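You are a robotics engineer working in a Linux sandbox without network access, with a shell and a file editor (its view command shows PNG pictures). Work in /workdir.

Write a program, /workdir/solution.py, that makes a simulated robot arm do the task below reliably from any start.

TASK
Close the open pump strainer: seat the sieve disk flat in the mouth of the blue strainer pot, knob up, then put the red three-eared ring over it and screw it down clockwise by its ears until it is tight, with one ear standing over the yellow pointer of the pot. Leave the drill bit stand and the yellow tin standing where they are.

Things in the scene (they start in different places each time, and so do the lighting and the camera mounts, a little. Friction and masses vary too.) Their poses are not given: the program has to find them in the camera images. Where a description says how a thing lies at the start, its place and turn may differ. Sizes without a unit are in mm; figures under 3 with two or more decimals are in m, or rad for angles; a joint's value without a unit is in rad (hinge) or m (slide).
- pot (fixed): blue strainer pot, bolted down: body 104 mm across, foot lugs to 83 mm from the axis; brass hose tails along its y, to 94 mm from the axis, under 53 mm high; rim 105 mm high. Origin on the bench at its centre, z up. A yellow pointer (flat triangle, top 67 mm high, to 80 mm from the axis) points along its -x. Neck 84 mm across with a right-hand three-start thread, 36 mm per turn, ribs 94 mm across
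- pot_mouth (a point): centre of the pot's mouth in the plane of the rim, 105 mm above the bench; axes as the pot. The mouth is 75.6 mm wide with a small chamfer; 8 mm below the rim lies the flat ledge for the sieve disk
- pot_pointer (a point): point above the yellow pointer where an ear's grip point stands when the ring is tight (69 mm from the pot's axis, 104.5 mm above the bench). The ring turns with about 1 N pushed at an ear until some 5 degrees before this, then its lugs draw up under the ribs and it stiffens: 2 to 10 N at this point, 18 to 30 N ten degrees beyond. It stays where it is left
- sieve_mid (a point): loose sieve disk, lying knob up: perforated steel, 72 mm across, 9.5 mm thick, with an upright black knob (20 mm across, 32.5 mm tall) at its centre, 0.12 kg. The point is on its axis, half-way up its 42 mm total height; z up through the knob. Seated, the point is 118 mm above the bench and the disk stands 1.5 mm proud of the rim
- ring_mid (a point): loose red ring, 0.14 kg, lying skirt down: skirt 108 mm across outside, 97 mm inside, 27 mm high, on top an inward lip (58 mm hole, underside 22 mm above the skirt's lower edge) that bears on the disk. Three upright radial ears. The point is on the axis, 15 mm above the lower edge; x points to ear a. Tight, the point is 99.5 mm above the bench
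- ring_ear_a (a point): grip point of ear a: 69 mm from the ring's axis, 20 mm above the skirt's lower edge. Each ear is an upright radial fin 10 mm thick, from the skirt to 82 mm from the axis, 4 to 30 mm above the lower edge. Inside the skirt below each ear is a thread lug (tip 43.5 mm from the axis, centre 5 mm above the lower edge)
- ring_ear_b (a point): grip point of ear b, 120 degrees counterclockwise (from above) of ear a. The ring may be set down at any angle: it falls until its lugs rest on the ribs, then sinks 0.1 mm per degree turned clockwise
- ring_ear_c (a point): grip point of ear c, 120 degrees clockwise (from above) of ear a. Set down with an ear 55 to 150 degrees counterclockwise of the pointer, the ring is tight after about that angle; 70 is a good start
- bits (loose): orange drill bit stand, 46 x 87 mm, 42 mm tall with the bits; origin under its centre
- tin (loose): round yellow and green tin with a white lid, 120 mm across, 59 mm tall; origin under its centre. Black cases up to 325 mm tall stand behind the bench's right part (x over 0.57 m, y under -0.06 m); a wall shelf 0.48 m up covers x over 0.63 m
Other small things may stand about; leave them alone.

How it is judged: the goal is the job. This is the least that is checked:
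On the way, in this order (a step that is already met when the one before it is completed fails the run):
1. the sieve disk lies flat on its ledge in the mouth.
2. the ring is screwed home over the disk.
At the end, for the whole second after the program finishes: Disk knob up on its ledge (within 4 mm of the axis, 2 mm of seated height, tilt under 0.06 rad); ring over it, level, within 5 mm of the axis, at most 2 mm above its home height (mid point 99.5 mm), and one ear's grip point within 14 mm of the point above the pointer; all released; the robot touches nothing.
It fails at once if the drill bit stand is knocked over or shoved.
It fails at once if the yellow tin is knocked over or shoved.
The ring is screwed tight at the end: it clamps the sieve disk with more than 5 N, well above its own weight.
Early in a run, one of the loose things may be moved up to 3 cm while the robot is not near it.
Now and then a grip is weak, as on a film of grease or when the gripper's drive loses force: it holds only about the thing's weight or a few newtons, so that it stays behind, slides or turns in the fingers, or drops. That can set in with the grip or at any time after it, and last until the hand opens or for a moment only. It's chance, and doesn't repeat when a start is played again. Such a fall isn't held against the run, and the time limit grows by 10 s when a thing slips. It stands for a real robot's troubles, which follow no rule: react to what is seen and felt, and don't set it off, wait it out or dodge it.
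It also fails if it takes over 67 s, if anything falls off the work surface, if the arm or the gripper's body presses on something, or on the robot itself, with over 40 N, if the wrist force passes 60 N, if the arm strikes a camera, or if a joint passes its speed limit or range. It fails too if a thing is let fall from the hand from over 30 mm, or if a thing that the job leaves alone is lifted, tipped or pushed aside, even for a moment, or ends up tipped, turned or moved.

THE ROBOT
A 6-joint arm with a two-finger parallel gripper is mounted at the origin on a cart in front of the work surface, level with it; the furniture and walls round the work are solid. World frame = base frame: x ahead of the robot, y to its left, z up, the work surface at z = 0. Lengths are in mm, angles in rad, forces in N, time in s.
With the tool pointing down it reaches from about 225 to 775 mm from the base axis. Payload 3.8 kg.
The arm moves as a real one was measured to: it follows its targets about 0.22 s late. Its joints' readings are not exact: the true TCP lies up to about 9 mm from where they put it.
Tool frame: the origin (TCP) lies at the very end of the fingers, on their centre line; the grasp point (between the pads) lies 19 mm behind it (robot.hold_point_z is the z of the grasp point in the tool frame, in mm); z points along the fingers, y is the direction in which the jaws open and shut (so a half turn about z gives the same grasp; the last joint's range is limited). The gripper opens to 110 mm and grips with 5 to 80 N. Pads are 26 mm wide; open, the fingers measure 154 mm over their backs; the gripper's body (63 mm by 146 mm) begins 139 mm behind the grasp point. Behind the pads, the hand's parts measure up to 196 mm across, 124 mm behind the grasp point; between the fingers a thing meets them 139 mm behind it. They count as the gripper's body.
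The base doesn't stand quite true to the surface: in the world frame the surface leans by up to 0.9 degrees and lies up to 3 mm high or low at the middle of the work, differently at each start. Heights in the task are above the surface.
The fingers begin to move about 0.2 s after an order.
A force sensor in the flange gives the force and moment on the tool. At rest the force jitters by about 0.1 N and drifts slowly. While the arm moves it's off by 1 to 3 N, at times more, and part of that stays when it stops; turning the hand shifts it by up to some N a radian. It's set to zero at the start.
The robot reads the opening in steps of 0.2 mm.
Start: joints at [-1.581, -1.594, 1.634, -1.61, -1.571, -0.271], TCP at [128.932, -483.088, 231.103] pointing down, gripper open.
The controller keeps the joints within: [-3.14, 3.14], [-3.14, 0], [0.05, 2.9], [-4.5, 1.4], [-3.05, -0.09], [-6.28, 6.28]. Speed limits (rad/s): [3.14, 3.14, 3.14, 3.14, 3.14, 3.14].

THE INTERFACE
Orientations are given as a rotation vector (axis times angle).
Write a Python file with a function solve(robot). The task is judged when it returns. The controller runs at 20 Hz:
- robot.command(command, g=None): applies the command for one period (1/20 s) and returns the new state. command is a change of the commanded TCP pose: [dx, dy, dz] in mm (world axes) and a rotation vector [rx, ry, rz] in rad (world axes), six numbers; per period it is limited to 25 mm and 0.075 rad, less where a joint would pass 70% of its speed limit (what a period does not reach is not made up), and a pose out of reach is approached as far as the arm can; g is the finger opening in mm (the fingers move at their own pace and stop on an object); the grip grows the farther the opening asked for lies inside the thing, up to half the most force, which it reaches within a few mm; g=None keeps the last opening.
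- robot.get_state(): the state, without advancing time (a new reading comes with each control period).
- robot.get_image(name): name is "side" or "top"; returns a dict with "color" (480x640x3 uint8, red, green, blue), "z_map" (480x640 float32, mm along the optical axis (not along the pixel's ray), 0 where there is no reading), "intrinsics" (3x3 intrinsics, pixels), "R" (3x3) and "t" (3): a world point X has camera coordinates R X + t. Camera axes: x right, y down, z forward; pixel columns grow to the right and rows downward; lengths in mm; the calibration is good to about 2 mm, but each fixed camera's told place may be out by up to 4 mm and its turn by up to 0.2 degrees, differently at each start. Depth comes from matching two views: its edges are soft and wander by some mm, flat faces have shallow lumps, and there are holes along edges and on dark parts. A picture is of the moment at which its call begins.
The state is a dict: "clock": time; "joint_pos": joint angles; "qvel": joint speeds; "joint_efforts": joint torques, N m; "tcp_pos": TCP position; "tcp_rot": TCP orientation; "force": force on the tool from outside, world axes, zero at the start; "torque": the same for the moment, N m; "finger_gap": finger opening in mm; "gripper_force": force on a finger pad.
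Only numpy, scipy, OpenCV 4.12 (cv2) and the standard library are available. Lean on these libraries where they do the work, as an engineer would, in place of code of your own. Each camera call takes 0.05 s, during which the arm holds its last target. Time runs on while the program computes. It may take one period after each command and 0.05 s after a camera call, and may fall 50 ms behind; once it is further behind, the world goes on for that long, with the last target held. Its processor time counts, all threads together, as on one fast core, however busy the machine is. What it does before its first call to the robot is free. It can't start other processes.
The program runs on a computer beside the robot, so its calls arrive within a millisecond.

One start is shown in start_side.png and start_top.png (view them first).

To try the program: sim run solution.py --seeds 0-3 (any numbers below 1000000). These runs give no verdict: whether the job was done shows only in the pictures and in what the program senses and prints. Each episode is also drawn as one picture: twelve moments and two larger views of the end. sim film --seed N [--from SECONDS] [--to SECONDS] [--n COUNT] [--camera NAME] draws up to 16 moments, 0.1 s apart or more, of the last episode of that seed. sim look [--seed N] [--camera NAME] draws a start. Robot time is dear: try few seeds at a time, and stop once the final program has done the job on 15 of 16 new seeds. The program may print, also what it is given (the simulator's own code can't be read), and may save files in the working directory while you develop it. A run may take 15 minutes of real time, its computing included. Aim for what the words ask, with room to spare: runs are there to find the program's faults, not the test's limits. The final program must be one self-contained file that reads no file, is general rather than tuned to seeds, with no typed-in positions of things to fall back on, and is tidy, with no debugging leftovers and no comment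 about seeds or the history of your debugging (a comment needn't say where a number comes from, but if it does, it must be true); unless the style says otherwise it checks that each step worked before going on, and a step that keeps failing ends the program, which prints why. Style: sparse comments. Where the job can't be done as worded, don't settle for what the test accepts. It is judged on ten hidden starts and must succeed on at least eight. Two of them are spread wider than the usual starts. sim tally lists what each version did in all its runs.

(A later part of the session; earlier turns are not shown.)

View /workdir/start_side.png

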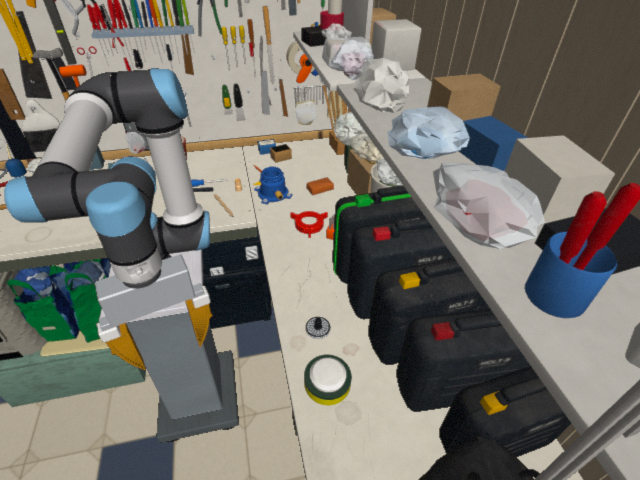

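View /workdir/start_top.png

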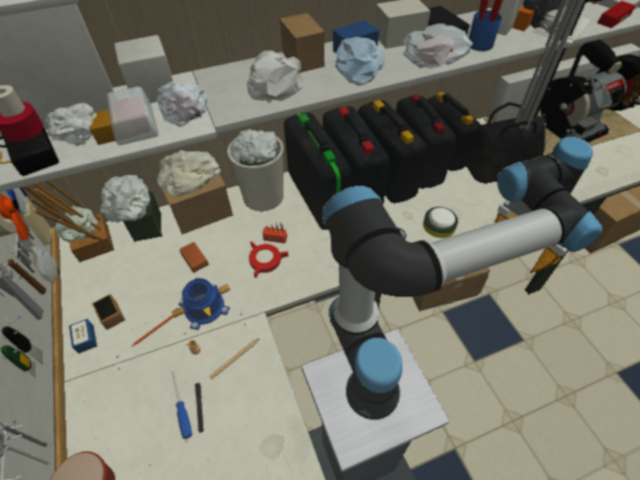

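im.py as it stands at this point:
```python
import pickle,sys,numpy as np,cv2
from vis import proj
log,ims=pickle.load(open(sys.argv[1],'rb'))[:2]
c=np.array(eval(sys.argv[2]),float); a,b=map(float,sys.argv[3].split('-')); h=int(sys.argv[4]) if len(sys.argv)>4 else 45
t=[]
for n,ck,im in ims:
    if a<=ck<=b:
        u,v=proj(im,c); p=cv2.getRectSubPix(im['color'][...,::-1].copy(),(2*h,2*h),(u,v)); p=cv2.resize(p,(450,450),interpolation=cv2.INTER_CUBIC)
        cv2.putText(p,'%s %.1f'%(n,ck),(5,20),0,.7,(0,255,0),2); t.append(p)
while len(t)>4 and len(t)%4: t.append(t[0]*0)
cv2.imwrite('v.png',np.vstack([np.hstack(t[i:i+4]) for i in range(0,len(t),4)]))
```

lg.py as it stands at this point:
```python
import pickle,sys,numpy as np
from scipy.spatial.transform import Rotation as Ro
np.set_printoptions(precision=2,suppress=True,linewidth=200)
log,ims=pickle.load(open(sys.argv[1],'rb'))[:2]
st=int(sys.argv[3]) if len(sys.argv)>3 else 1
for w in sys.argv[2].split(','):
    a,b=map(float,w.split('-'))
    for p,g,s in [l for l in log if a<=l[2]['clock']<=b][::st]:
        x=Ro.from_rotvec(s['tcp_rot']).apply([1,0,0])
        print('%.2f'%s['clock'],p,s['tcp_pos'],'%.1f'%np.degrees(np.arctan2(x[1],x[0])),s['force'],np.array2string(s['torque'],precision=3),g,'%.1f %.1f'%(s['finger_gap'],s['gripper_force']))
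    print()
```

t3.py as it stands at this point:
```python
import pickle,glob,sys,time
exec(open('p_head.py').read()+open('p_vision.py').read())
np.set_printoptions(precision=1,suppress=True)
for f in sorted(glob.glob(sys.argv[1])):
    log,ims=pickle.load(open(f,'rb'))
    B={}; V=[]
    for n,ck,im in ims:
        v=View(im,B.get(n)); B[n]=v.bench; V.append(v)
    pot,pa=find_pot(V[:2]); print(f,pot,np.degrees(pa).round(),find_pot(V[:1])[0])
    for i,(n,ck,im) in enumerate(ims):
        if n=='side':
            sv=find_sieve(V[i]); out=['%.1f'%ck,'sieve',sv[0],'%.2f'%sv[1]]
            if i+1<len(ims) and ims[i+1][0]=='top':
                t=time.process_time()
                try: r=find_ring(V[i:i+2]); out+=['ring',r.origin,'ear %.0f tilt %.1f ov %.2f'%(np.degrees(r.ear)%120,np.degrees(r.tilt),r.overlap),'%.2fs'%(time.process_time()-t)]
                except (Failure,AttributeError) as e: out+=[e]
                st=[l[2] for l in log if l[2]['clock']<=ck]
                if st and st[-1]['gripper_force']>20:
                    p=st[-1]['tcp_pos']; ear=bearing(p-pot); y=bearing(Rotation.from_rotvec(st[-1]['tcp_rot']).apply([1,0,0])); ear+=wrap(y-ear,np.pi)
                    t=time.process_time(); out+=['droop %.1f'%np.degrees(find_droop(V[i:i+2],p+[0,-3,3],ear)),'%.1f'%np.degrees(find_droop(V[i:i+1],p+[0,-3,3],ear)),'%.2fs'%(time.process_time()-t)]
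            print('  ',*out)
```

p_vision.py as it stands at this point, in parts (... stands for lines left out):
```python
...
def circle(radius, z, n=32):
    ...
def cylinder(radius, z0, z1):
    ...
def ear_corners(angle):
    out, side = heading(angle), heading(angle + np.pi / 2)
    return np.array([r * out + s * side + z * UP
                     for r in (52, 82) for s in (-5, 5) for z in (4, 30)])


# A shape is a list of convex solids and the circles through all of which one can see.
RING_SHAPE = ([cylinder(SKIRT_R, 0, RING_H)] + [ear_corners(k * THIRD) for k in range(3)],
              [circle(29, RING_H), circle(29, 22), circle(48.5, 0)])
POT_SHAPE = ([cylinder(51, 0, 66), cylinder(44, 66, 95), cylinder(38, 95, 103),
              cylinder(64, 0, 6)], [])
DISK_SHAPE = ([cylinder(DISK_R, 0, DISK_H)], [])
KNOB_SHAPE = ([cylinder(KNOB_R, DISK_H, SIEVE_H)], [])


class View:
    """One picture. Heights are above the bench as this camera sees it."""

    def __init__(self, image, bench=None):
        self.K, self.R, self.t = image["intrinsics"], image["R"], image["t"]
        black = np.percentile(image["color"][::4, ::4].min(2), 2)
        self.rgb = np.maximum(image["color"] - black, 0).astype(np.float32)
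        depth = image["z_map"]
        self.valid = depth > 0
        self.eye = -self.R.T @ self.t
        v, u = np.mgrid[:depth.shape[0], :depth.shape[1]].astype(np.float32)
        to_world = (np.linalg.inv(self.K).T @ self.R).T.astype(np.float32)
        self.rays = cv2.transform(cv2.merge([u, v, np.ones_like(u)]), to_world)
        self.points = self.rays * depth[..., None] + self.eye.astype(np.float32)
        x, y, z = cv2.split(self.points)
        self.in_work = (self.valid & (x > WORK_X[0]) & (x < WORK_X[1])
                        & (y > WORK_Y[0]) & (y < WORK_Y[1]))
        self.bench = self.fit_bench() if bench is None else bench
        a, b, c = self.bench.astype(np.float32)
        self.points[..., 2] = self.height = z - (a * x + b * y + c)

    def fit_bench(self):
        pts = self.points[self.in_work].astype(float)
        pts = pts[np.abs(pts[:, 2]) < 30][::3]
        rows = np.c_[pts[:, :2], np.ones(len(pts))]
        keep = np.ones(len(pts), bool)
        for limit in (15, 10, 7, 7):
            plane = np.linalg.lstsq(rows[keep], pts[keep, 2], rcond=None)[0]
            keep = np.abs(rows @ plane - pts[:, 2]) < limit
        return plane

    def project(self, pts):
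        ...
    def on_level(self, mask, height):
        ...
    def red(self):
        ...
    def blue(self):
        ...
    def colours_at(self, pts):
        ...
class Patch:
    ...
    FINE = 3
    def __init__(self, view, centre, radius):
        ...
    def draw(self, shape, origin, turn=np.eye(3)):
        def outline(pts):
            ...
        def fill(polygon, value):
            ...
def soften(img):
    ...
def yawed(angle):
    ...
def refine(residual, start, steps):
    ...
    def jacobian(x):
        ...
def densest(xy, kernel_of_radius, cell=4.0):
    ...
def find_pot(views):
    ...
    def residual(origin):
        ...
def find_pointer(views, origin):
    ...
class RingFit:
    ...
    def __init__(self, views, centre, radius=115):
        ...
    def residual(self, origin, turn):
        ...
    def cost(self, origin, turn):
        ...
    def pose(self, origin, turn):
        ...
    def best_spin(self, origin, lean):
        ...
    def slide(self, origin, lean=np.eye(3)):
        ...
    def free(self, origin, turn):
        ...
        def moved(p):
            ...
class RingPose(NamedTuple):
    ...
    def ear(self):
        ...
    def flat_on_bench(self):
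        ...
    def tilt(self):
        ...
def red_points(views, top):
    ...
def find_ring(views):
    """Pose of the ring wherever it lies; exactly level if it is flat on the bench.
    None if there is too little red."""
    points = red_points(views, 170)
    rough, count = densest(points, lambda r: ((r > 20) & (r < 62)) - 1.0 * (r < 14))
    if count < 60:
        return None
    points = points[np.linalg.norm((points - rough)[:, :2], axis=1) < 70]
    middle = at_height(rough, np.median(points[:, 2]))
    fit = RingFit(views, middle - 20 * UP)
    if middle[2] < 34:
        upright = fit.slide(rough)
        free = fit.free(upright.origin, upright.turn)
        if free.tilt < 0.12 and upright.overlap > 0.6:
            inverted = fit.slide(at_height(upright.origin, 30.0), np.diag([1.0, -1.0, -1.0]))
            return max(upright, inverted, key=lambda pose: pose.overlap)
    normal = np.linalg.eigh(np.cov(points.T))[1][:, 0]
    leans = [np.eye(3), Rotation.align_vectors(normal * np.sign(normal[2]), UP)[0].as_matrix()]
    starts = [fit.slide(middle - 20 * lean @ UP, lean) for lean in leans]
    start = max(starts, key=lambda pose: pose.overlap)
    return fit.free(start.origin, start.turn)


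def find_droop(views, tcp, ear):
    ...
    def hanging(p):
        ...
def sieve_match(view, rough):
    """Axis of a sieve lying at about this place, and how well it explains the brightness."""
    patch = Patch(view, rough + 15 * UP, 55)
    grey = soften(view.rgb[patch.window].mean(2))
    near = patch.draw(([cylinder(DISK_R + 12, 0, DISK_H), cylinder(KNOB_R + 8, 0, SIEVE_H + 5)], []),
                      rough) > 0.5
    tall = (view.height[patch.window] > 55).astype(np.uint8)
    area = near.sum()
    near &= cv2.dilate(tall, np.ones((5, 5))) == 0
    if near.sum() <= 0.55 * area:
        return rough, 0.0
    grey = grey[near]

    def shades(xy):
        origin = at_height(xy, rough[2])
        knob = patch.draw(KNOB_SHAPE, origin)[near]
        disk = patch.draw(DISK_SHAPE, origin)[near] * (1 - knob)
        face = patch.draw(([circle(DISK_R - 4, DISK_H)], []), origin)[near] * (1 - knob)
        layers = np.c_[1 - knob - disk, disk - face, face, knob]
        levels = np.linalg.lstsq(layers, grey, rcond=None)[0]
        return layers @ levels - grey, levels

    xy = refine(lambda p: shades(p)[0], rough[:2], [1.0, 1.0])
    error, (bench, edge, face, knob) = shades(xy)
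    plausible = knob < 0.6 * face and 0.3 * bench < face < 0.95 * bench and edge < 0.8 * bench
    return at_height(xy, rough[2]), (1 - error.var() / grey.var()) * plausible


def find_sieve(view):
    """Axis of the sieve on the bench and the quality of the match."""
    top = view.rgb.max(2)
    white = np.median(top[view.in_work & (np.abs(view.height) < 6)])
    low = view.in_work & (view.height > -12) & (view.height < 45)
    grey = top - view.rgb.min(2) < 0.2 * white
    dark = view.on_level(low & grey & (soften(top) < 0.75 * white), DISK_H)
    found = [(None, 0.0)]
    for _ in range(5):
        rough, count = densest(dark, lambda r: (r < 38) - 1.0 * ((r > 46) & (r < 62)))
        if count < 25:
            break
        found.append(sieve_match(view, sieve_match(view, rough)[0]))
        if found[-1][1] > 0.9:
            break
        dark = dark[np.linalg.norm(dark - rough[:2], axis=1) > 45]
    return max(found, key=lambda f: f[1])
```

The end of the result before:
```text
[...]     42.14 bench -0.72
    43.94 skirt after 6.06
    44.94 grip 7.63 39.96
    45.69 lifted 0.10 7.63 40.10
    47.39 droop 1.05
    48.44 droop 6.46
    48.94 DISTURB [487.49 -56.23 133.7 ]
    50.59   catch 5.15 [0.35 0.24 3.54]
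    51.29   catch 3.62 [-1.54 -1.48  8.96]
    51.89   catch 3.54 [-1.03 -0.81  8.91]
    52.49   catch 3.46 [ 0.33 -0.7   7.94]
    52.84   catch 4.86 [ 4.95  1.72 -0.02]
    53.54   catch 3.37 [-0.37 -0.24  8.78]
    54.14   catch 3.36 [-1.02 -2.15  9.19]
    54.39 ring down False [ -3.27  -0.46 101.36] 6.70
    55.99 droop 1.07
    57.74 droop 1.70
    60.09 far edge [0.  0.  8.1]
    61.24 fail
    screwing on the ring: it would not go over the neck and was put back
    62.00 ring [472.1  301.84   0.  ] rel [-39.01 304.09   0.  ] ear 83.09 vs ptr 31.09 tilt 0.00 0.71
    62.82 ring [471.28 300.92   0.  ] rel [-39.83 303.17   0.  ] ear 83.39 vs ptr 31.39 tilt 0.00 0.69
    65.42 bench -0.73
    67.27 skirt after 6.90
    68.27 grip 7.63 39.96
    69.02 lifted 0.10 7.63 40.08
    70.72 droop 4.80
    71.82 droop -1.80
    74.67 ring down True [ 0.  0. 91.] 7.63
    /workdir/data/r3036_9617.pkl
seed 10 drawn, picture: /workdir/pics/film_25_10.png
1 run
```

```bash
cd /workdir; cp data/r*.pkl keep/; python3 im.py data/r3036_9617.pkl 483,-209,20 0-25 45; cp v.png v1.png; python3 im.py data/r3070_9799.pkl 470,338,100 55-57 45; python3 -c "
import cv2,numpy as np
a=[cv2.imread(f) for f in ('v1.png','v.png')]
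cv2.imwrite('v.png',np.vstack([a[0][:900],a[1][:450]]))"; python3 lg.py data/r3036_9617.pkl 29.8-35.2 3
```

View /workdir/v.png

```text
29.80 [ 484.13 -204.58   10.45] [ 484.14 -204.59   10.07] -90.0 [ 2.2  -1.11 -0.25] [ 0.021  0.064 -0.031] 0.0 37.9 0.0
29.95 [ 484.13 -204.58   10.45] [ 484.14 -204.59   10.37] -90.0 [ 1.64 -0.58  0.28] [ 0.084  0.197 -0.021] 0.0 16.7 40.0
30.10 [ 484.13 -204.58   13.01] [ 484.09 -204.57   10.47] -90.1 [ 2.25 -1.21 -1.3 ] [-0.016  0.058 -0.012] None 16.7 40.0
30.25 [ 484.13 -204.58   23.25] [ 483.97 -204.46   12.69] -92.0 [ 2.93 -0.97 -2.63] [ 0.022  0.074 -0.025] None 16.7 40.0
30.40 [ 484.13 -204.58   38.62] [ 483.99 -204.5    20.7 ] -98.5 [ 1.58 -0.52 -2.84] [ 0.024  0.061 -0.024] None 16.7 40.0
30.55 [ 484.13 -204.58   53.99] [ 484.12 -204.58   33.64] -109.0 [ 2.69 -0.67 -3.07] [ 0.033  0.066 -0.032] None 16.7 40.0
30.70 [ 484.13 -204.58   69.36] [ 484.2  -204.64   48.36] -120.9 [ 2.74 -0.88 -0.78] [ 0.02   0.063 -0.049] None 16.7 40.0
30.85 [ 484.13 -204.58   84.72] [ 484.21 -204.65   63.55] -133.2 [ 1.71 -2.48 -1.01] [ 0.043  0.062 -0.044] None 16.7 40.0
31.00 [ 484.13 -204.58  100.09] [ 484.22 -204.66   78.88] -145.6 [ 0.69 -1.19 -1.66] [ 0.034  0.07  -0.057] None 16.7 40.0
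31.15 [ 484.13 -204.58  115.46] [ 484.23 -204.66   94.25] -158.1 [ 1.9 -1.3 -2.5] [ 0.04   0.068 -0.064] None 17.7 9.0
31.30 [ 484.13 -204.58  130.82] [ 484.23 -204.67  109.6 ] -170.5 [ 0.93 -0.73 -1.09] [ 0.033  0.048 -0.054] None 14.9 40.0
31.45 [ 484.13 -204.58  142.3 ] [ 484.26 -204.68  124.77] 177.2 [ 0.51 -1.32 -1.45] [ 0.022  0.061 -0.06 ] None 14.9 40.0
31.60 [ 484.13 -204.58  146.09] [ 484.26 -204.7   137.03] 167.4 [ 0.71 -2.24 -1.75] [ 0.031  0.05  -0.061] None 14.9 40.0
31.75 [ 486.51 -187.25  146.09] [ 484.37 -203.38  143.33] 162.3 [ 0.63 -2.18 -0.84] [-0.133  0.083 -0.061] None 14.9 40.0
31.90 [ 492.46 -143.9   146.09] [ 486.28 -189.92  145.27] 160.6 [ 0.02 -3.19 -0.94] [-0.251  0.091 -0.061] None 14.9 40.0
32.05 [499.6  -91.89 146.09] [ 491.55 -155.98  145.8 ] 160.1 [ 0.24 -2.65 -2.05] [-0.12   0.061 -0.045] None 14.9 40.0
32.20 [506.71 -40.05 146.09] [ 498.62 -109.39  146.05] 160.0 [-0.26 -2.85 -1.27] [-0.017  0.035 -0.062] None 14.9 40.0
32.35 [511.4   -5.88 146.09] [505.48 -60.24 146.04] 160.0 [ 0.33 -1.68 -1.65] [ 0.19   0.005 -0.044] None 14.9 40.0
32.50 [512.55   2.46 146.09] [510.11 -22.38 146.06] 160.0 [ 0.41  0.19 -0.95] [ 0.339  0.    -0.053] None 14.9 40.0
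32.65 [512.55   2.46 146.09] [511.87  -4.62 146.04] 160.0 [ 0.15 -0.59 -0.88] [ 0.212  0.032 -0.062] None 14.9 40.0
32.80 [512.55   2.46 146.09] [512.32   0.65 146.02] 160.0 [ 0.29 -1.39 -1.12] [ 0.087  0.045 -0.055] None 14.9 40.0
32.95 [512.55   2.46 146.09] [512.44   2.02 146.02] 160.0 [ 0.09 -1.9  -0.83] [ 0.051  0.029 -0.047] None 14.9 40.0
33.10 [512.55   2.46 142.49] [512.49   2.34 145.59] 160.0 [-0.13 -1.76 -0.62] [ 0.044  0.037 -0.057] None 14.9 40.0
33.25 [512.55   2.46 138.89] [512.49   2.45 143.27] 160.0 [-0.38 -1.42 -0.73] [ 0.04   0.035 -0.042] None 14.9 40.0
33.40 [512.55   2.46 135.29] [512.48   2.45 140.02] 160.0 [-0.3  -1.18 -0.84] [ 0.033  0.039 -0.033] None 14.9 40.0
33.55 [512.55   2.46 131.69] [512.48   2.47 136.52] 160.0 [ 0.29 -1.61 -1.01] [ 0.043  0.049 -0.047] None 14.9 40.0
33.70 [512.55   2.46 128.09] [512.48   2.47 132.94] 160.0 [ 0.55 -1.43 -0.53] [ 0.036  0.052 -0.053] None 14.9 40.0
33.85 [512.55   2.46 124.49] [512.5    2.48 129.35] 160.0 [ 0.33 -1.72 -0.87] [ 0.037  0.036 -0.051] None 14.9 40.0
34.00 [512.55   2.46 122.09] [512.46   2.48 125.87] 160.0 [ 0.26 -1.39 -0.49] [ 0.037  0.044 -0.05 ] None 14.9 40.0
34.15 [512.55   2.46 119.69] [512.47   2.47 123.06] 160.0 [ 0.06 -1.54 -0.25] [ 0.035  0.036 -0.058] None 14.9 40.0
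34.30 [512.55   2.46 117.29] [512.48   2.47 120.54] 160.0 [-0.06 -1.59 -0.31] [ 0.043  0.04  -0.05 ] None 14.9 40.0
34.45 [512.55   2.46 114.89] [512.47   2.47 118.12] 160.0 [ 0.42 -1.64 -0.54] [ 0.05   0.031 -0.06 ] None 14.9 40.0
34.60 [512.55   2.46 112.49] [512.46   2.48 115.7 ] 160.0 [ 0.07 -1.41 -0.85] [ 0.034  0.04  -0.059] None 14.9 40.0
34.75 [512.55   2.46 110.09] [512.47   2.47 113.3 ] 160.0 [ 0.37 -1.55 -0.69] [ 0.03   0.054 -0.043] None 14.9 40.0
34.90 [512.55   2.46 107.69] [512.9    2.33 111.23] 160.0 [ 2.38 -2.24  4.77] [-0.234 -0.693 -0.043] None 14.9 40.0
35.05 [512.55   2.46 111.73] [512.96   2.28 111.24] 160.0 [ 0.9  -1.78  2.66] [-0.117 -0.146 -0.037] 46.0 14.9 40.0
35.20 [512.55   2.46 111.73] [512.7    2.37 111.7 ] 160.0 [ 0.47 -1.97  1.11] [-0.087 -0.112 -0.041] 46.0 14.9 40.0
```

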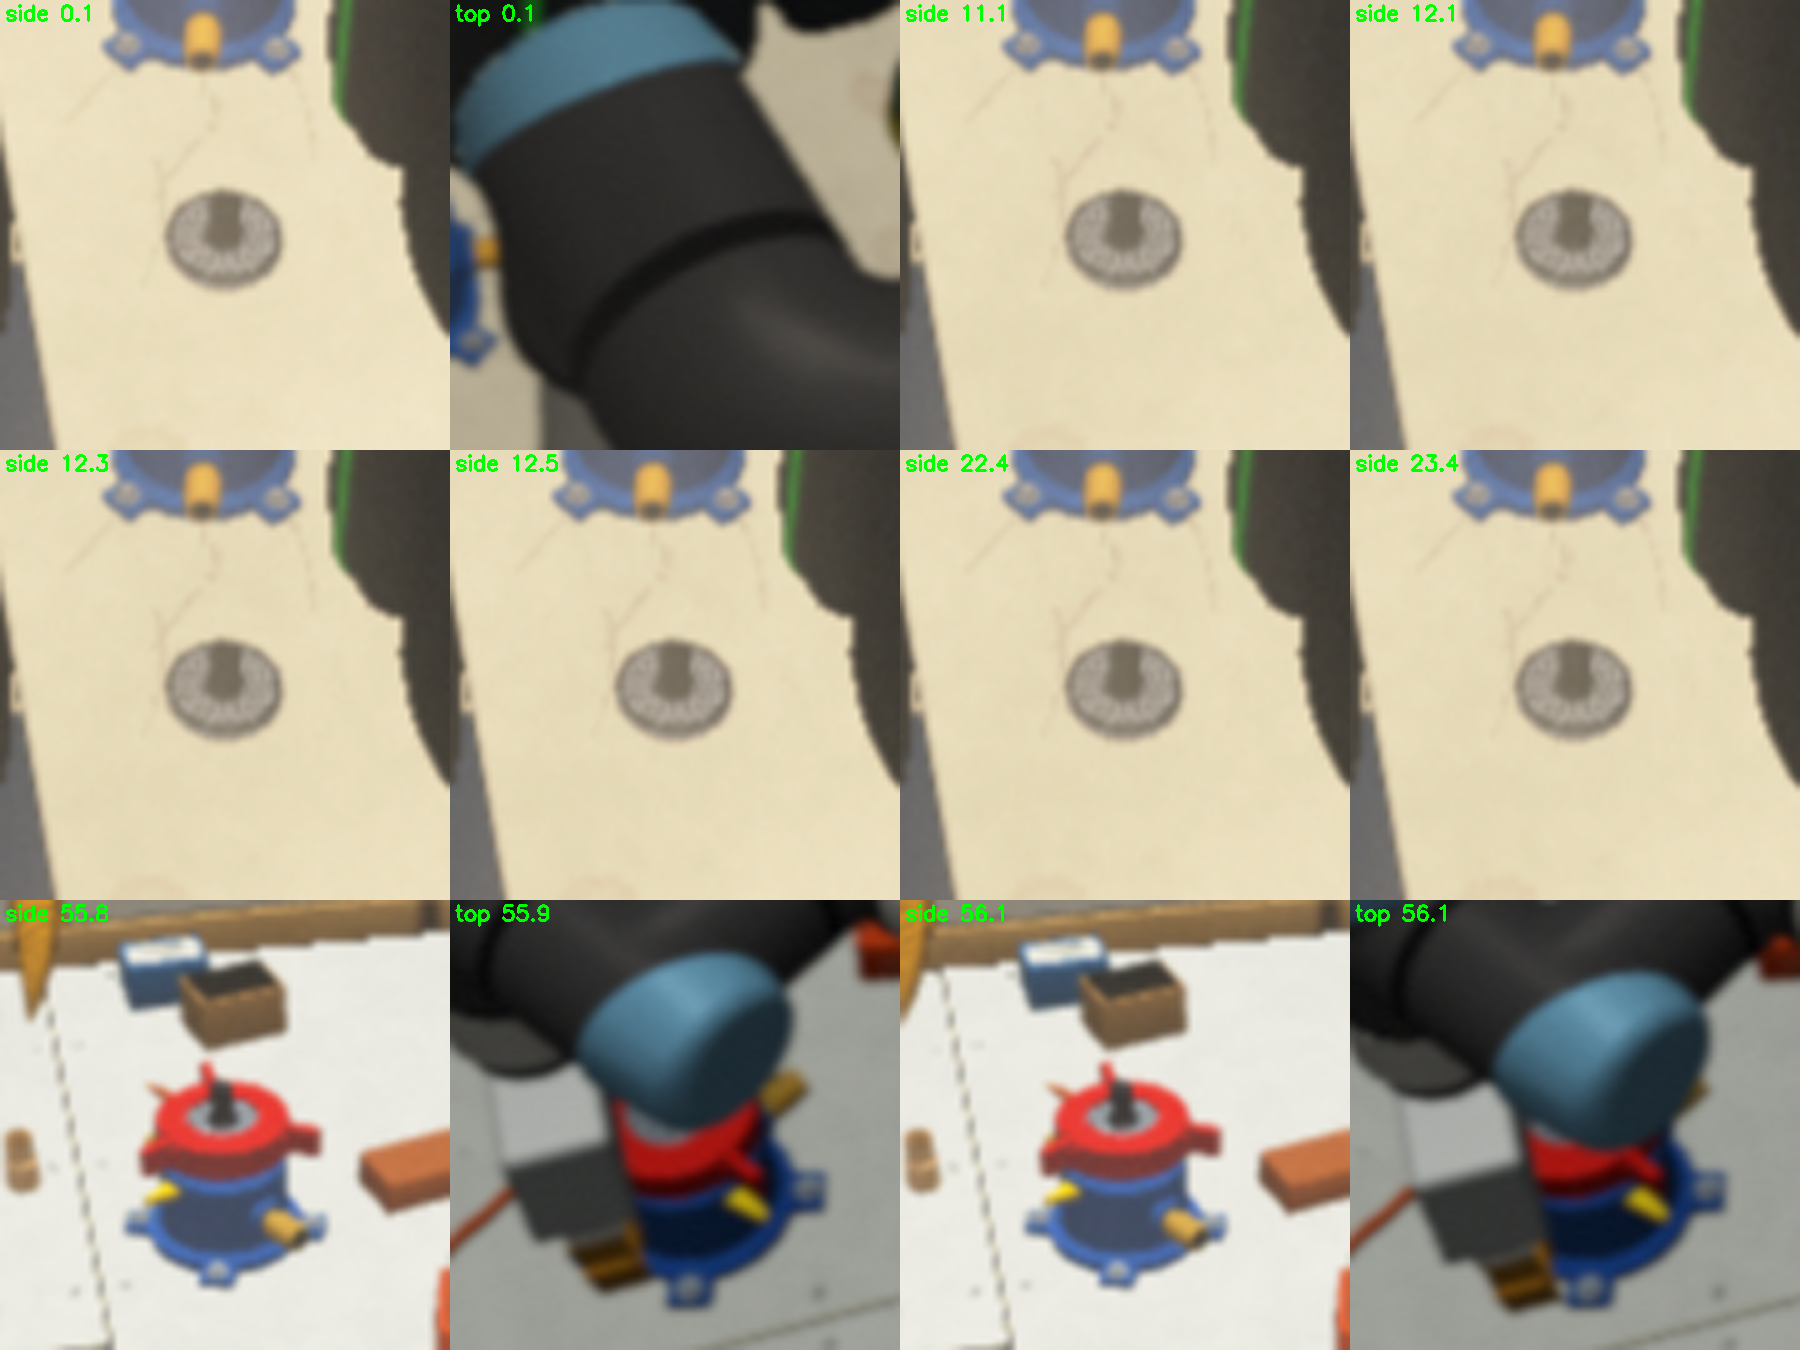

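```bash
cd /workdir; cat > t4.py <<'E'
import pickle,glob,cv2,numpy as np
np.set_printoptions(precision=2,suppress=True)
out=[]
for f in sorted(glob.glob('keep/r*.pkl')):
    log,ims=pickle.load(open(f,'rb'))
    for k in (0,1):
        I=ims[k][2]['color'].astype(np.float32); row=[]
        for s in (10,20,30,45,70):
            B=cv2.GaussianBlur(I,(0,0),s); r=(cv2.blur(I,(2,2))/(B+1)).min(2)
            row.append((np.percentile(r,[.2,2,6])))
        print(f,ims[k][0],*row)
    if '3036' in f or '3124' in f or '3070' in f:
        I=ims[0][2]['color'].astype(np.float32); o=[I]
        for s in (15,30,50):
            B=cv2.GaussianBlur(I,(0,0),s); g=np.percentile((cv2.blur(I,(2,2))/(B+1)).min(2),1)
            o.append((I-g*B)/(1-g))
        out.append(np.hstack([cv2.resize(x[130:400,230:450,::-1].clip(0,255).astype(np.uint8),None,fx=2,fy=2) for x in o]))
cv2.imwrite('v.png',np.vstack(out))
E
python3 t4.py
```

View /workdir/v.png

```text
keep/r2642_9686.pkl side [0.   0.18 0.32] [0.   0.14 0.23] [0.   0.11 0.2 ] [0.   0.09 0.18] [0.   0.08 0.16]
keep/r2642_9686.pkl top [0.08 0.17 0.32] [0.06 0.12 0.23] [0.06 0.11 0.21] [0.05 0.1  0.19] [0.04 0.09 0.18]
keep/r2743_9448.pkl side [0.   0.19 0.4 ] [0.   0.13 0.32] [0.   0.11 0.3 ] [0.   0.09 0.28] [0.   0.08 0.26]
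keep/r2743_9448.pkl top [0.05 0.13 0.28] [0.04 0.1  0.2 ] [0.04 0.08 0.17] [0.03 0.08 0.16] [0.03 0.07 0.15]
keep/r2931_9909.pkl side [0.   0.13 0.27] [0.   0.09 0.19] [0.   0.08 0.16] [0.   0.06 0.14] [0.   0.05 0.13]
keep/r2931_9909.pkl top [0.07 0.24 0.4 ] [0.06 0.17 0.33] [0.05 0.16 0.3 ] [0.05 0.16 0.27] [0.04 0.15 0.24]
keep/r2954_9962.pkl side [0.02 0.39 0.49] [0.02 0.34 0.42] [0.02 0.32 0.38] [0.01 0.28 0.35] [0.01 0.25 0.31]
keep/r2954_9962.pkl top [0.05 0.13 0.28] [0.04 0.09 0.2 ] [0.04 0.09 0.17] [0.03 0.08 0.16] [0.03 0.07 0.15]
keep/r2985_9712.pkl side [0.   0.17 0.31] [0.   0.12 0.22] [0.   0.1  0.19] [0.   0.08 0.17] [0.   0.07 0.15]
keep/r2985_9712.pkl top [0.07 0.16 0.32] [0.06 0.12 0.23] [0.05 0.11 0.21] [0.05 0.1  0.19] [0.05 0.09 0.18]
keep/r3036_9617.pkl side [0.   0.42 0.54] [0.   0.37 0.46] [0.   0.34 0.42] [0.   0.3  0.39] [0.   0.27 0.35]
keep/r3036_9617.pkl top [0.09 0.24 0.4 ] [0.07 0.19 0.31] [0.06 0.17 0.27] [0.05 0.15 0.24] [0.05 0.13 0.22]
keep/r3070_9799.pkl side [0.13 0.41 0.51] [0.1  0.36 0.44] [0.1  0.34 0.4 ] [0.09 0.3  0.37] [0.07 0.27 0.33]
keep/r3070_9799.pkl top [0.05 0.14 0.28] [0.04 0.1  0.2 ] [0.04 0.08 0.18] [0.03 0.08 0.16] [0.03 0.07 0.15]
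keep/r3089_9910.pkl side [0.   0.15 0.31] [0.   0.1  0.23] [0.   0.08 0.2 ] [0.   0.07 0.18] [0.   0.06 0.16]
keep/r3089_9910.pkl top [0.07 0.16 0.31] [0.06 0.11 0.22] [0.05 0.1  0.19] [0.04 0.09 0.17] [0.04 0.08 0.16]
keep/r3099_9582.pkl side [0.   0.13 0.27] [0.   0.09 0.2 ] [0.   0.07 0.17] [0.   0.06 0.15] [0.   0.05 0.14]
keep/r3099_9582.pkl top [0.05 0.13 0.26] [0.04 0.09 0.19] [0.03 0.08 0.17] [0.03 0.07 0.15] [0.03 0.06 0.14]
keep/r3124_9815.pkl side [0.12 0.41 0.51] [0.09 0.35 0.44] [0.08 0.32 0.41] [0.07 0.29 0.39] [0.06 0.25 0.35]
keep/r3124_9815.pkl top [0.06 0.14 0.28] [0.05 0.1  0.2 ] [0.04 0.09 0.18] [0.04 0.08 0.16] [0.03 0.07 0.15]
```

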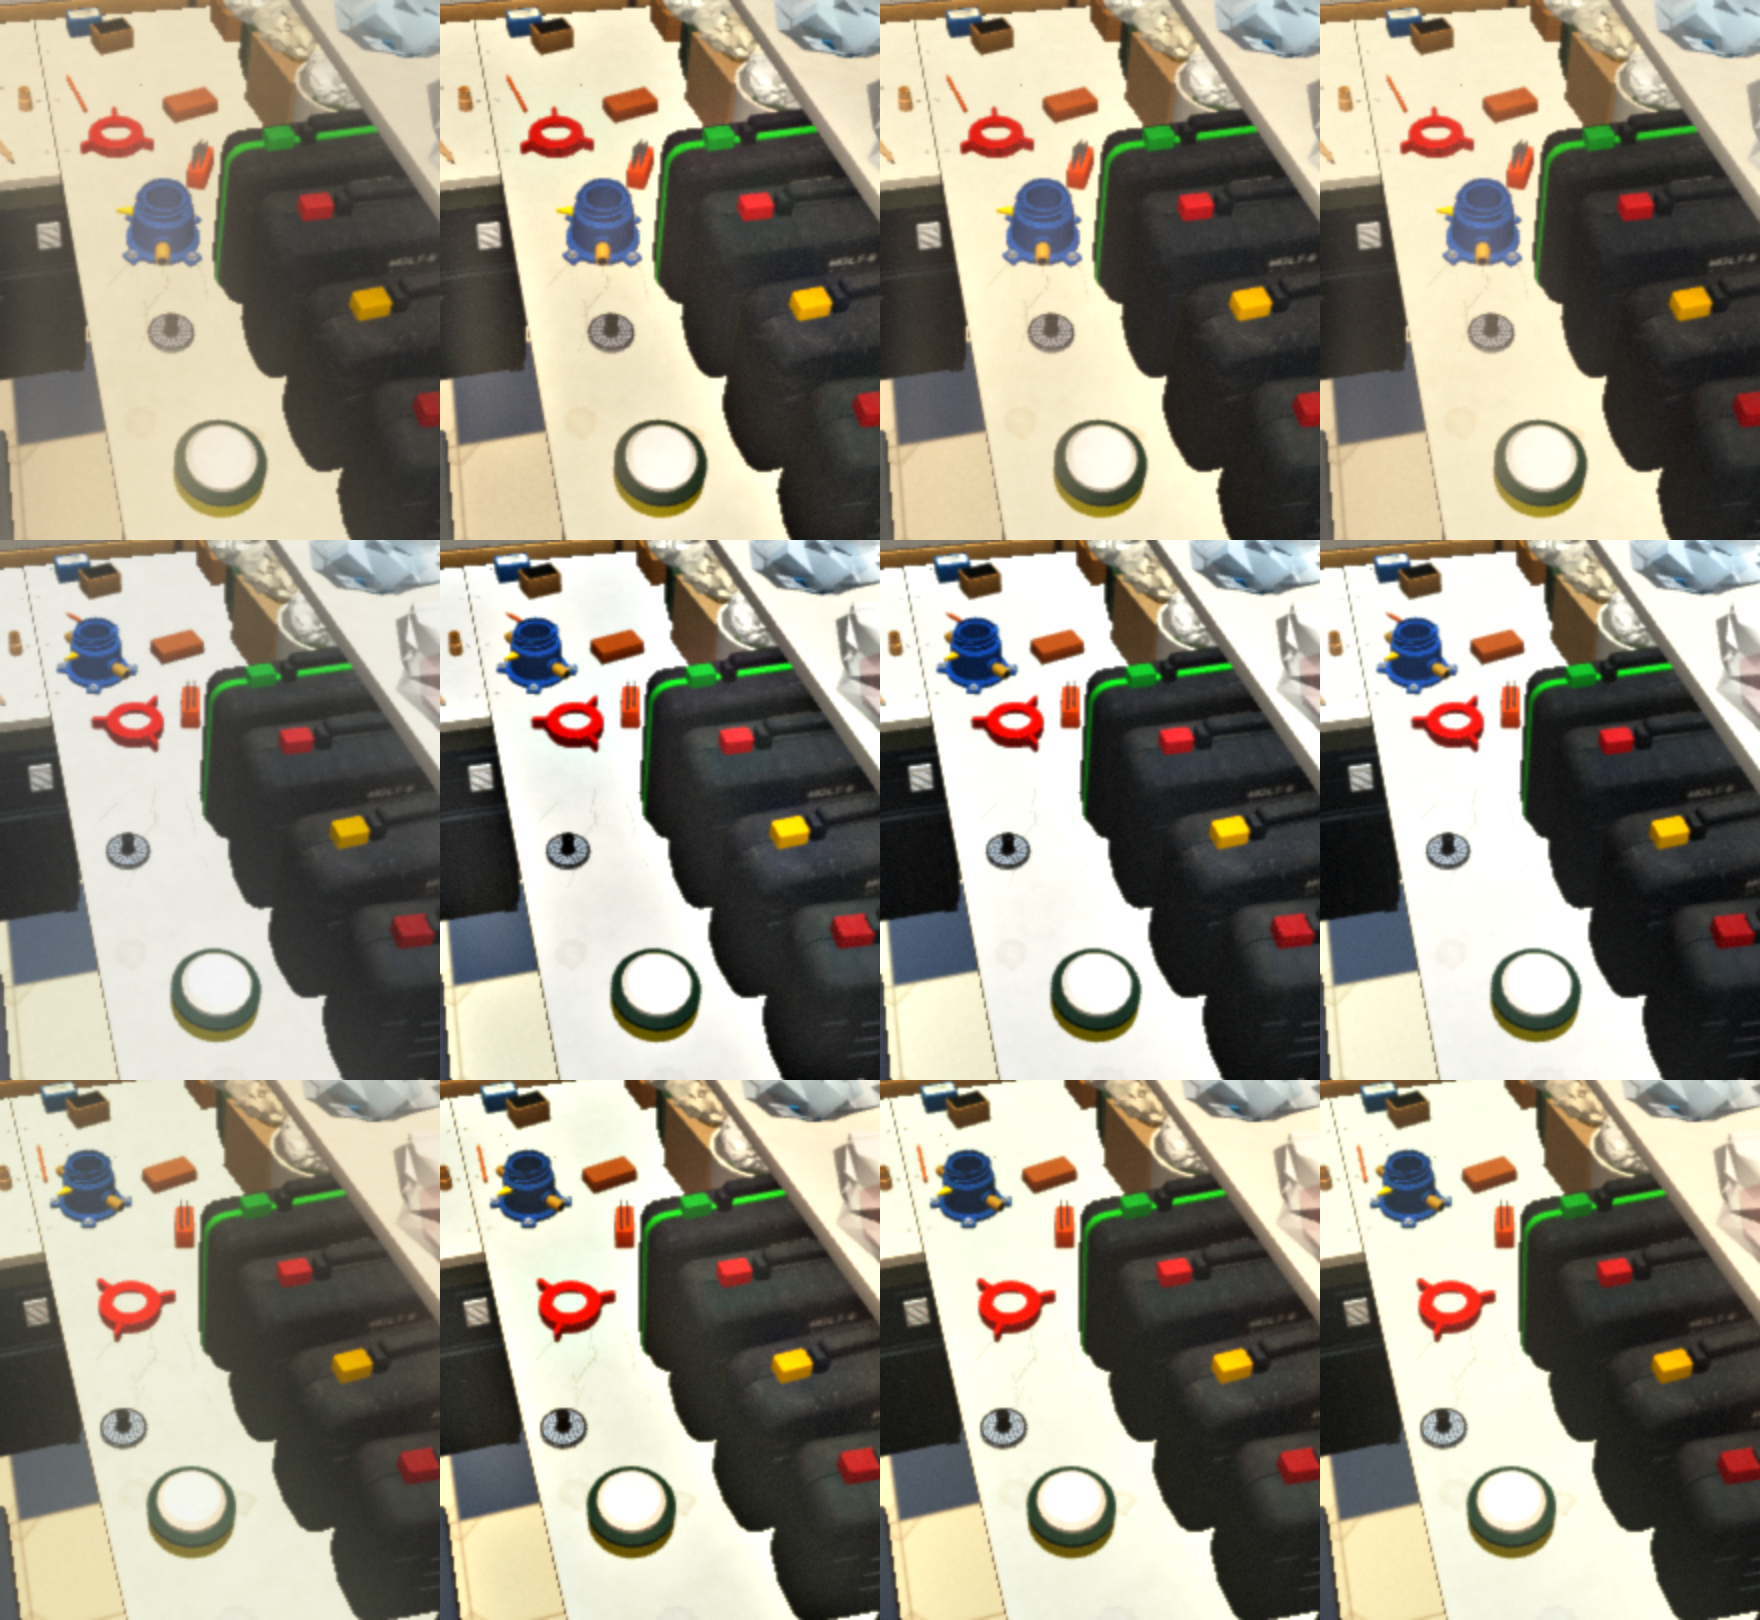

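```bash
cd /workdir; python3 - <<'E'
s=open('p_vision.py').read()
s=s.replace('''        black = np.percentile(image["color"][::4, ::4].min(2), 2)
        self.rgb = np.maximum(image["color"] - black, 0).astype(np.float32)
''','')
s=s.replace('''        self.points[..., 2] = self.height = z - (a * x + b * y + c)
''','''        self.points[..., 2] = self.height = z - (a * x + b * y + c)
        white = np.median(image["color"][self.in_work & (np.abs(self.height) < 5)][::5], axis=0)
        self.shade = image["color"] * (200 / white).astype(np.float32)

    @cached_property
    def rgb(self):
        """Colour without haze and flare, which show as a local floor under all channels."""
        r, g, b = cv2.split(self.shade)
        floor = cv2.erode(cv2.blur(cv2.min(cv2.min(r, g), b), (2, 2)), np.ones((29, 29)))
        floor = cv2.blur(np.minimum(floor, 100), (7, 7))
        return np.maximum(self.shade - floor[..., None], 0)
''')
s=s.replace('"""One picture. Heights are above the bench as this camera sees it."""','"""One picture. Heights are above the bench as this camera sees it, and colours are\n    scaled so that the bench is a grey of 200."""')
s=s.replace("soften(view.rgb[patch.window].mean(2))","soften(view.shade[patch.window].mean(2))")
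s=s.replace("plausible = knob < 0.6 * face and 0.3 * bench < face < 0.95 * bench and edge < 0.8 * bench","""contrast = bench - knob
    plausible = bench > 160 and contrast > 50 and 0.15 < (face - knob) / contrast < 0.9 and edge < bench""")
s=s.replace('''    top = view.rgb.max(2)
    white = np.median(top[view.in_work & (np.abs(view.height) < 6)])
''','''    r, g, b = cv2.split(view.shade)
    top = cv2.max(cv2.max(r, g), b)
''').replace("grey = top - view.rgb.min(2) < 0.2 * white","grey = top - cv2.min(cv2.min(r, g), b) < 45").replace("(soften(top) < 0.75 * white)","(soften(top) < 175)")
s=s.replace("if free.tilt < 0.12 and upright","if free.tilt < 0.2 and upright")
open('p_vision.py','w').write(s)
E
cat > t5.py <<'E'
import pickle,glob,sys,time
exec(open('p_head.py').read()+open('p_vision.py').read())
np.set_printoptions(precision=1,suppress=True)
tiles=[]
for f in sorted(glob.glob(sys.argv[1])):
    log,ims=pickle.load(open(f,'rb'))
    B={}; V=[]
    for n,ck,im in ims:
        v=View(im,B.get(n)); B[n]=v.bench; V.append(v)
    pot,pa=find_pot(V[:2]); print(f,pot,np.degrees(pa).round(),find_pot(V[:1])[0],np.degrees(find_pot(V[:1])[1]).round())
    v=V[0]; w=np.s_[140:400,240:390]; tiles.append(np.vstack([v.rgb[w][...,::-1],np.dstack([v.blue,0*v.red,v.red])[w]*255]))
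    sv=[];rb=[];rp=[];dr=[]
    for i,(n,ck,im) in enumerate(ims):
        if n!='side': continue
        s=find_sieve(V[i]); sv.append('%.2f'%s[1])
        st=[l[2] for l in log if l[2]['clock']<=ck]
        if st and st[-1]['gripper_force']>20:
            p=st[-1]['tcp_pos']; y=bearing(Rotation.from_rotvec(st[-1]['tcp_rot']).apply([1,0,0]))
            dr.append(min(round(float(np.degrees(find_droop(V[i:i+1],p+[0,-3,3],e))),1) for e in (y,)))
        elif i+1<len(ims) and ims[i+1][0]=='top':
            r=find_ring(V[i:i+2])
            if r is None: rb.append('None')
            elif r.flat_on_bench: rb.append('%.2f'%r.overlap)
            else:
                q=find_ring(V[i:i+1]); rp.append('%s t%.1f o%.2f | side %s t%.1f o%.2f'%(r.origin-pot,np.degrees(r.tilt),r.overlap,q.origin-pot,np.degrees(q.tilt),q.overlap))
    print('   sieve',*sv,'\n   flat',*rb,' droop',*dr); [print('     ',x) for x in rp]
cv2.imwrite('v.png',cv2.resize(np.hstack(tiles).clip(0,255).astype(np.uint8),None,fx=1.3,fy=1.3))
E
OPENBLAS_NUM_THREADS=1 python3 t5.py 'keep/r*.pkl'
```

View /workdir/v.png

```text
keep/r2642_9686.pkl [503.3 -48.6   0. ] 200.0 [504.6 -48.    0. ] 200.0
   sieve 0.96 0.97 0.96 0.00 0.00 0.00 0.00 
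   flat 0.83 0.82 0.83  droop -1.7
      [-2.1 -0.8 88.5] t1.6 o0.87 | side [ 0.5  8.5 81.2] t4.0 o0.90
keep/r2743_9448.pkl [520.4 133.3   0. ] 176.0 [522.  137.5   0. ] 178.0
   sieve 0.98 0.95 0.96 0.00 0.00 0.00 0.00 0.00 
   flat 0.86 0.86 0.86  droop 3.5 4.1
      [ 1.4  3.  90.4] t2.4 o0.90 | side [ 0.7  1.3 91.3] t1.8 o0.89
keep/r2931_9909.pkl [489.  298.9   0. ] 186.0 [490.7 299.8   0. ] 188.0
   sieve 0.98 0.97 0.98 0.00 0.00 0.00 0.00 0.00 0.00 0.00 0.00 0.00 0.00 
   flat 0.86 0.86 0.87 0.88 0.87 0.87 0.87 0.87  droop 0.8 2.8
      [ 7.6  4.2 88. ] t5.1 o0.90 | side [ 6.8  1.2 89.9] t4.4 o0.90
keep/r2954_9962.pkl [542.6  16.7   0. ] 166.0 [542.6  15.8   0. ] 166.0
   sieve 0.98 0.98 0.98 0.00 0.00 0.00 0.00 
   flat 0.87 0.87 0.88  droop 5.5
      [ 2.5  1.2 84.7] t1.0 o0.90 | side [ 2.1  0.4 85.4] t1.2 o0.89
keep/r2985_9712.pkl [525.1  28.9   0. ] 168.0 [526.7  37.9   0. ] 168.0
   sieve 0.97 0.96 0.93 0.00 0.00 0.00 0.00 
   flat 0.80 0.81 0.79  droop 0.5
      [ 2.1 -0.6 92.5] t1.7 o0.92 | side [ 2.   6.5 86.4] t0.0 o0.93
keep/r3036_9617.pkl [511.8  -2.4   0. ] 170.0 [512.2  -2.4   0. ] 170.0
   sieve 0.97 0.97 0.98 0.98 0.97 0.98 0.98 0.98 0.00 0.00 0.00 0.00 0.00 0.00 0.00 0.00 0.00 0.00 
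   flat 0.86 0.87 0.86 0.86 0.86  droop 3.3 5.9 5.9 6.1 1.6 3.4
keep/r3070_9799.pkl [472.1 335.    0. ] 210.0 [465.4 335.8   0. ] 214.0
   sieve 0.95 0.96 0.95 0.00 0.00 0.00 0.00 0.00 0.00 0.00 0.00 0.00 0.00 0.00 0.00 
   flat 0.77 0.79 0.75 0.78 0.79  droop -1.5 0.9
      [-3.8  7.5 88.5] t13.7 o0.83 | side [-5.3 10.5 83.7] t4.8 o0.87
      [-3.1  1.5 90.3] t6.3 o0.83 | side [-4.7  7.6 85.5] t4.3 o0.86
      [-1.5  0.2 90.9] t8.7 o0.82 | side [-3.3  6.4 85.4] t3.3 o0.86
      [-1.3  1.  90.1] t11.3 o0.80 | side [-9.7 13.8 84.1] t13.0 o0.84
      [-3.4  7.2 86.2] t4.8 o0.83 | side [-4.8 10.3 84.1] t4.2 o0.86
keep/r3089_9910.pkl [524.7  54.8   0. ] 222.0 [524.5  51.2   0. ] 224.0
   sieve 0.97 0.97 0.97 0.00 0.00 0.00 0.00 
   flat 0.85 0.85 0.86  droop -0.1
      [ 3.3 -0.8 83.6] t0.2 o0.93 | side [ 2.2 -4.7 87.1] t0.4 o0.93
keep/r3099_9582.pkl [444.  273.1   0. ] 180.0 [445.6 281.3   0. ] 182.0
   sieve 0.98 0.95 0.95 0.91 0.00 0.00 0.00 0.24 0.30 0.00 0.00 0.00 0.00 0.00 0.00 0.00 0.00 
   flat 0.84 0.85 0.85 0.84 0.86 0.89 0.88 0.85  droop 9.6 6.6 8.1 -1.9 2.8
      [ 1.4  0.9 91.2] t2.2 o0.93 | side [ 1.4  6.  87.7] t2.0 o0.93
keep/r3124_9815.pkl [472.9 329.3   0. ] 214.0 [474.5 327.    0. ] 216.0
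   sieve 0.98 0.97 0.98 0.00 0.00 0.00 0.00 0.00 0.00 
   flat 0.85 0.87 0.88 0.87  droop -0.2 -1.0
      [ 3.   5.1 85.1] t4.3 o0.87 | side [ 3.7  6.9 84.2] t4.0 o0.83
```

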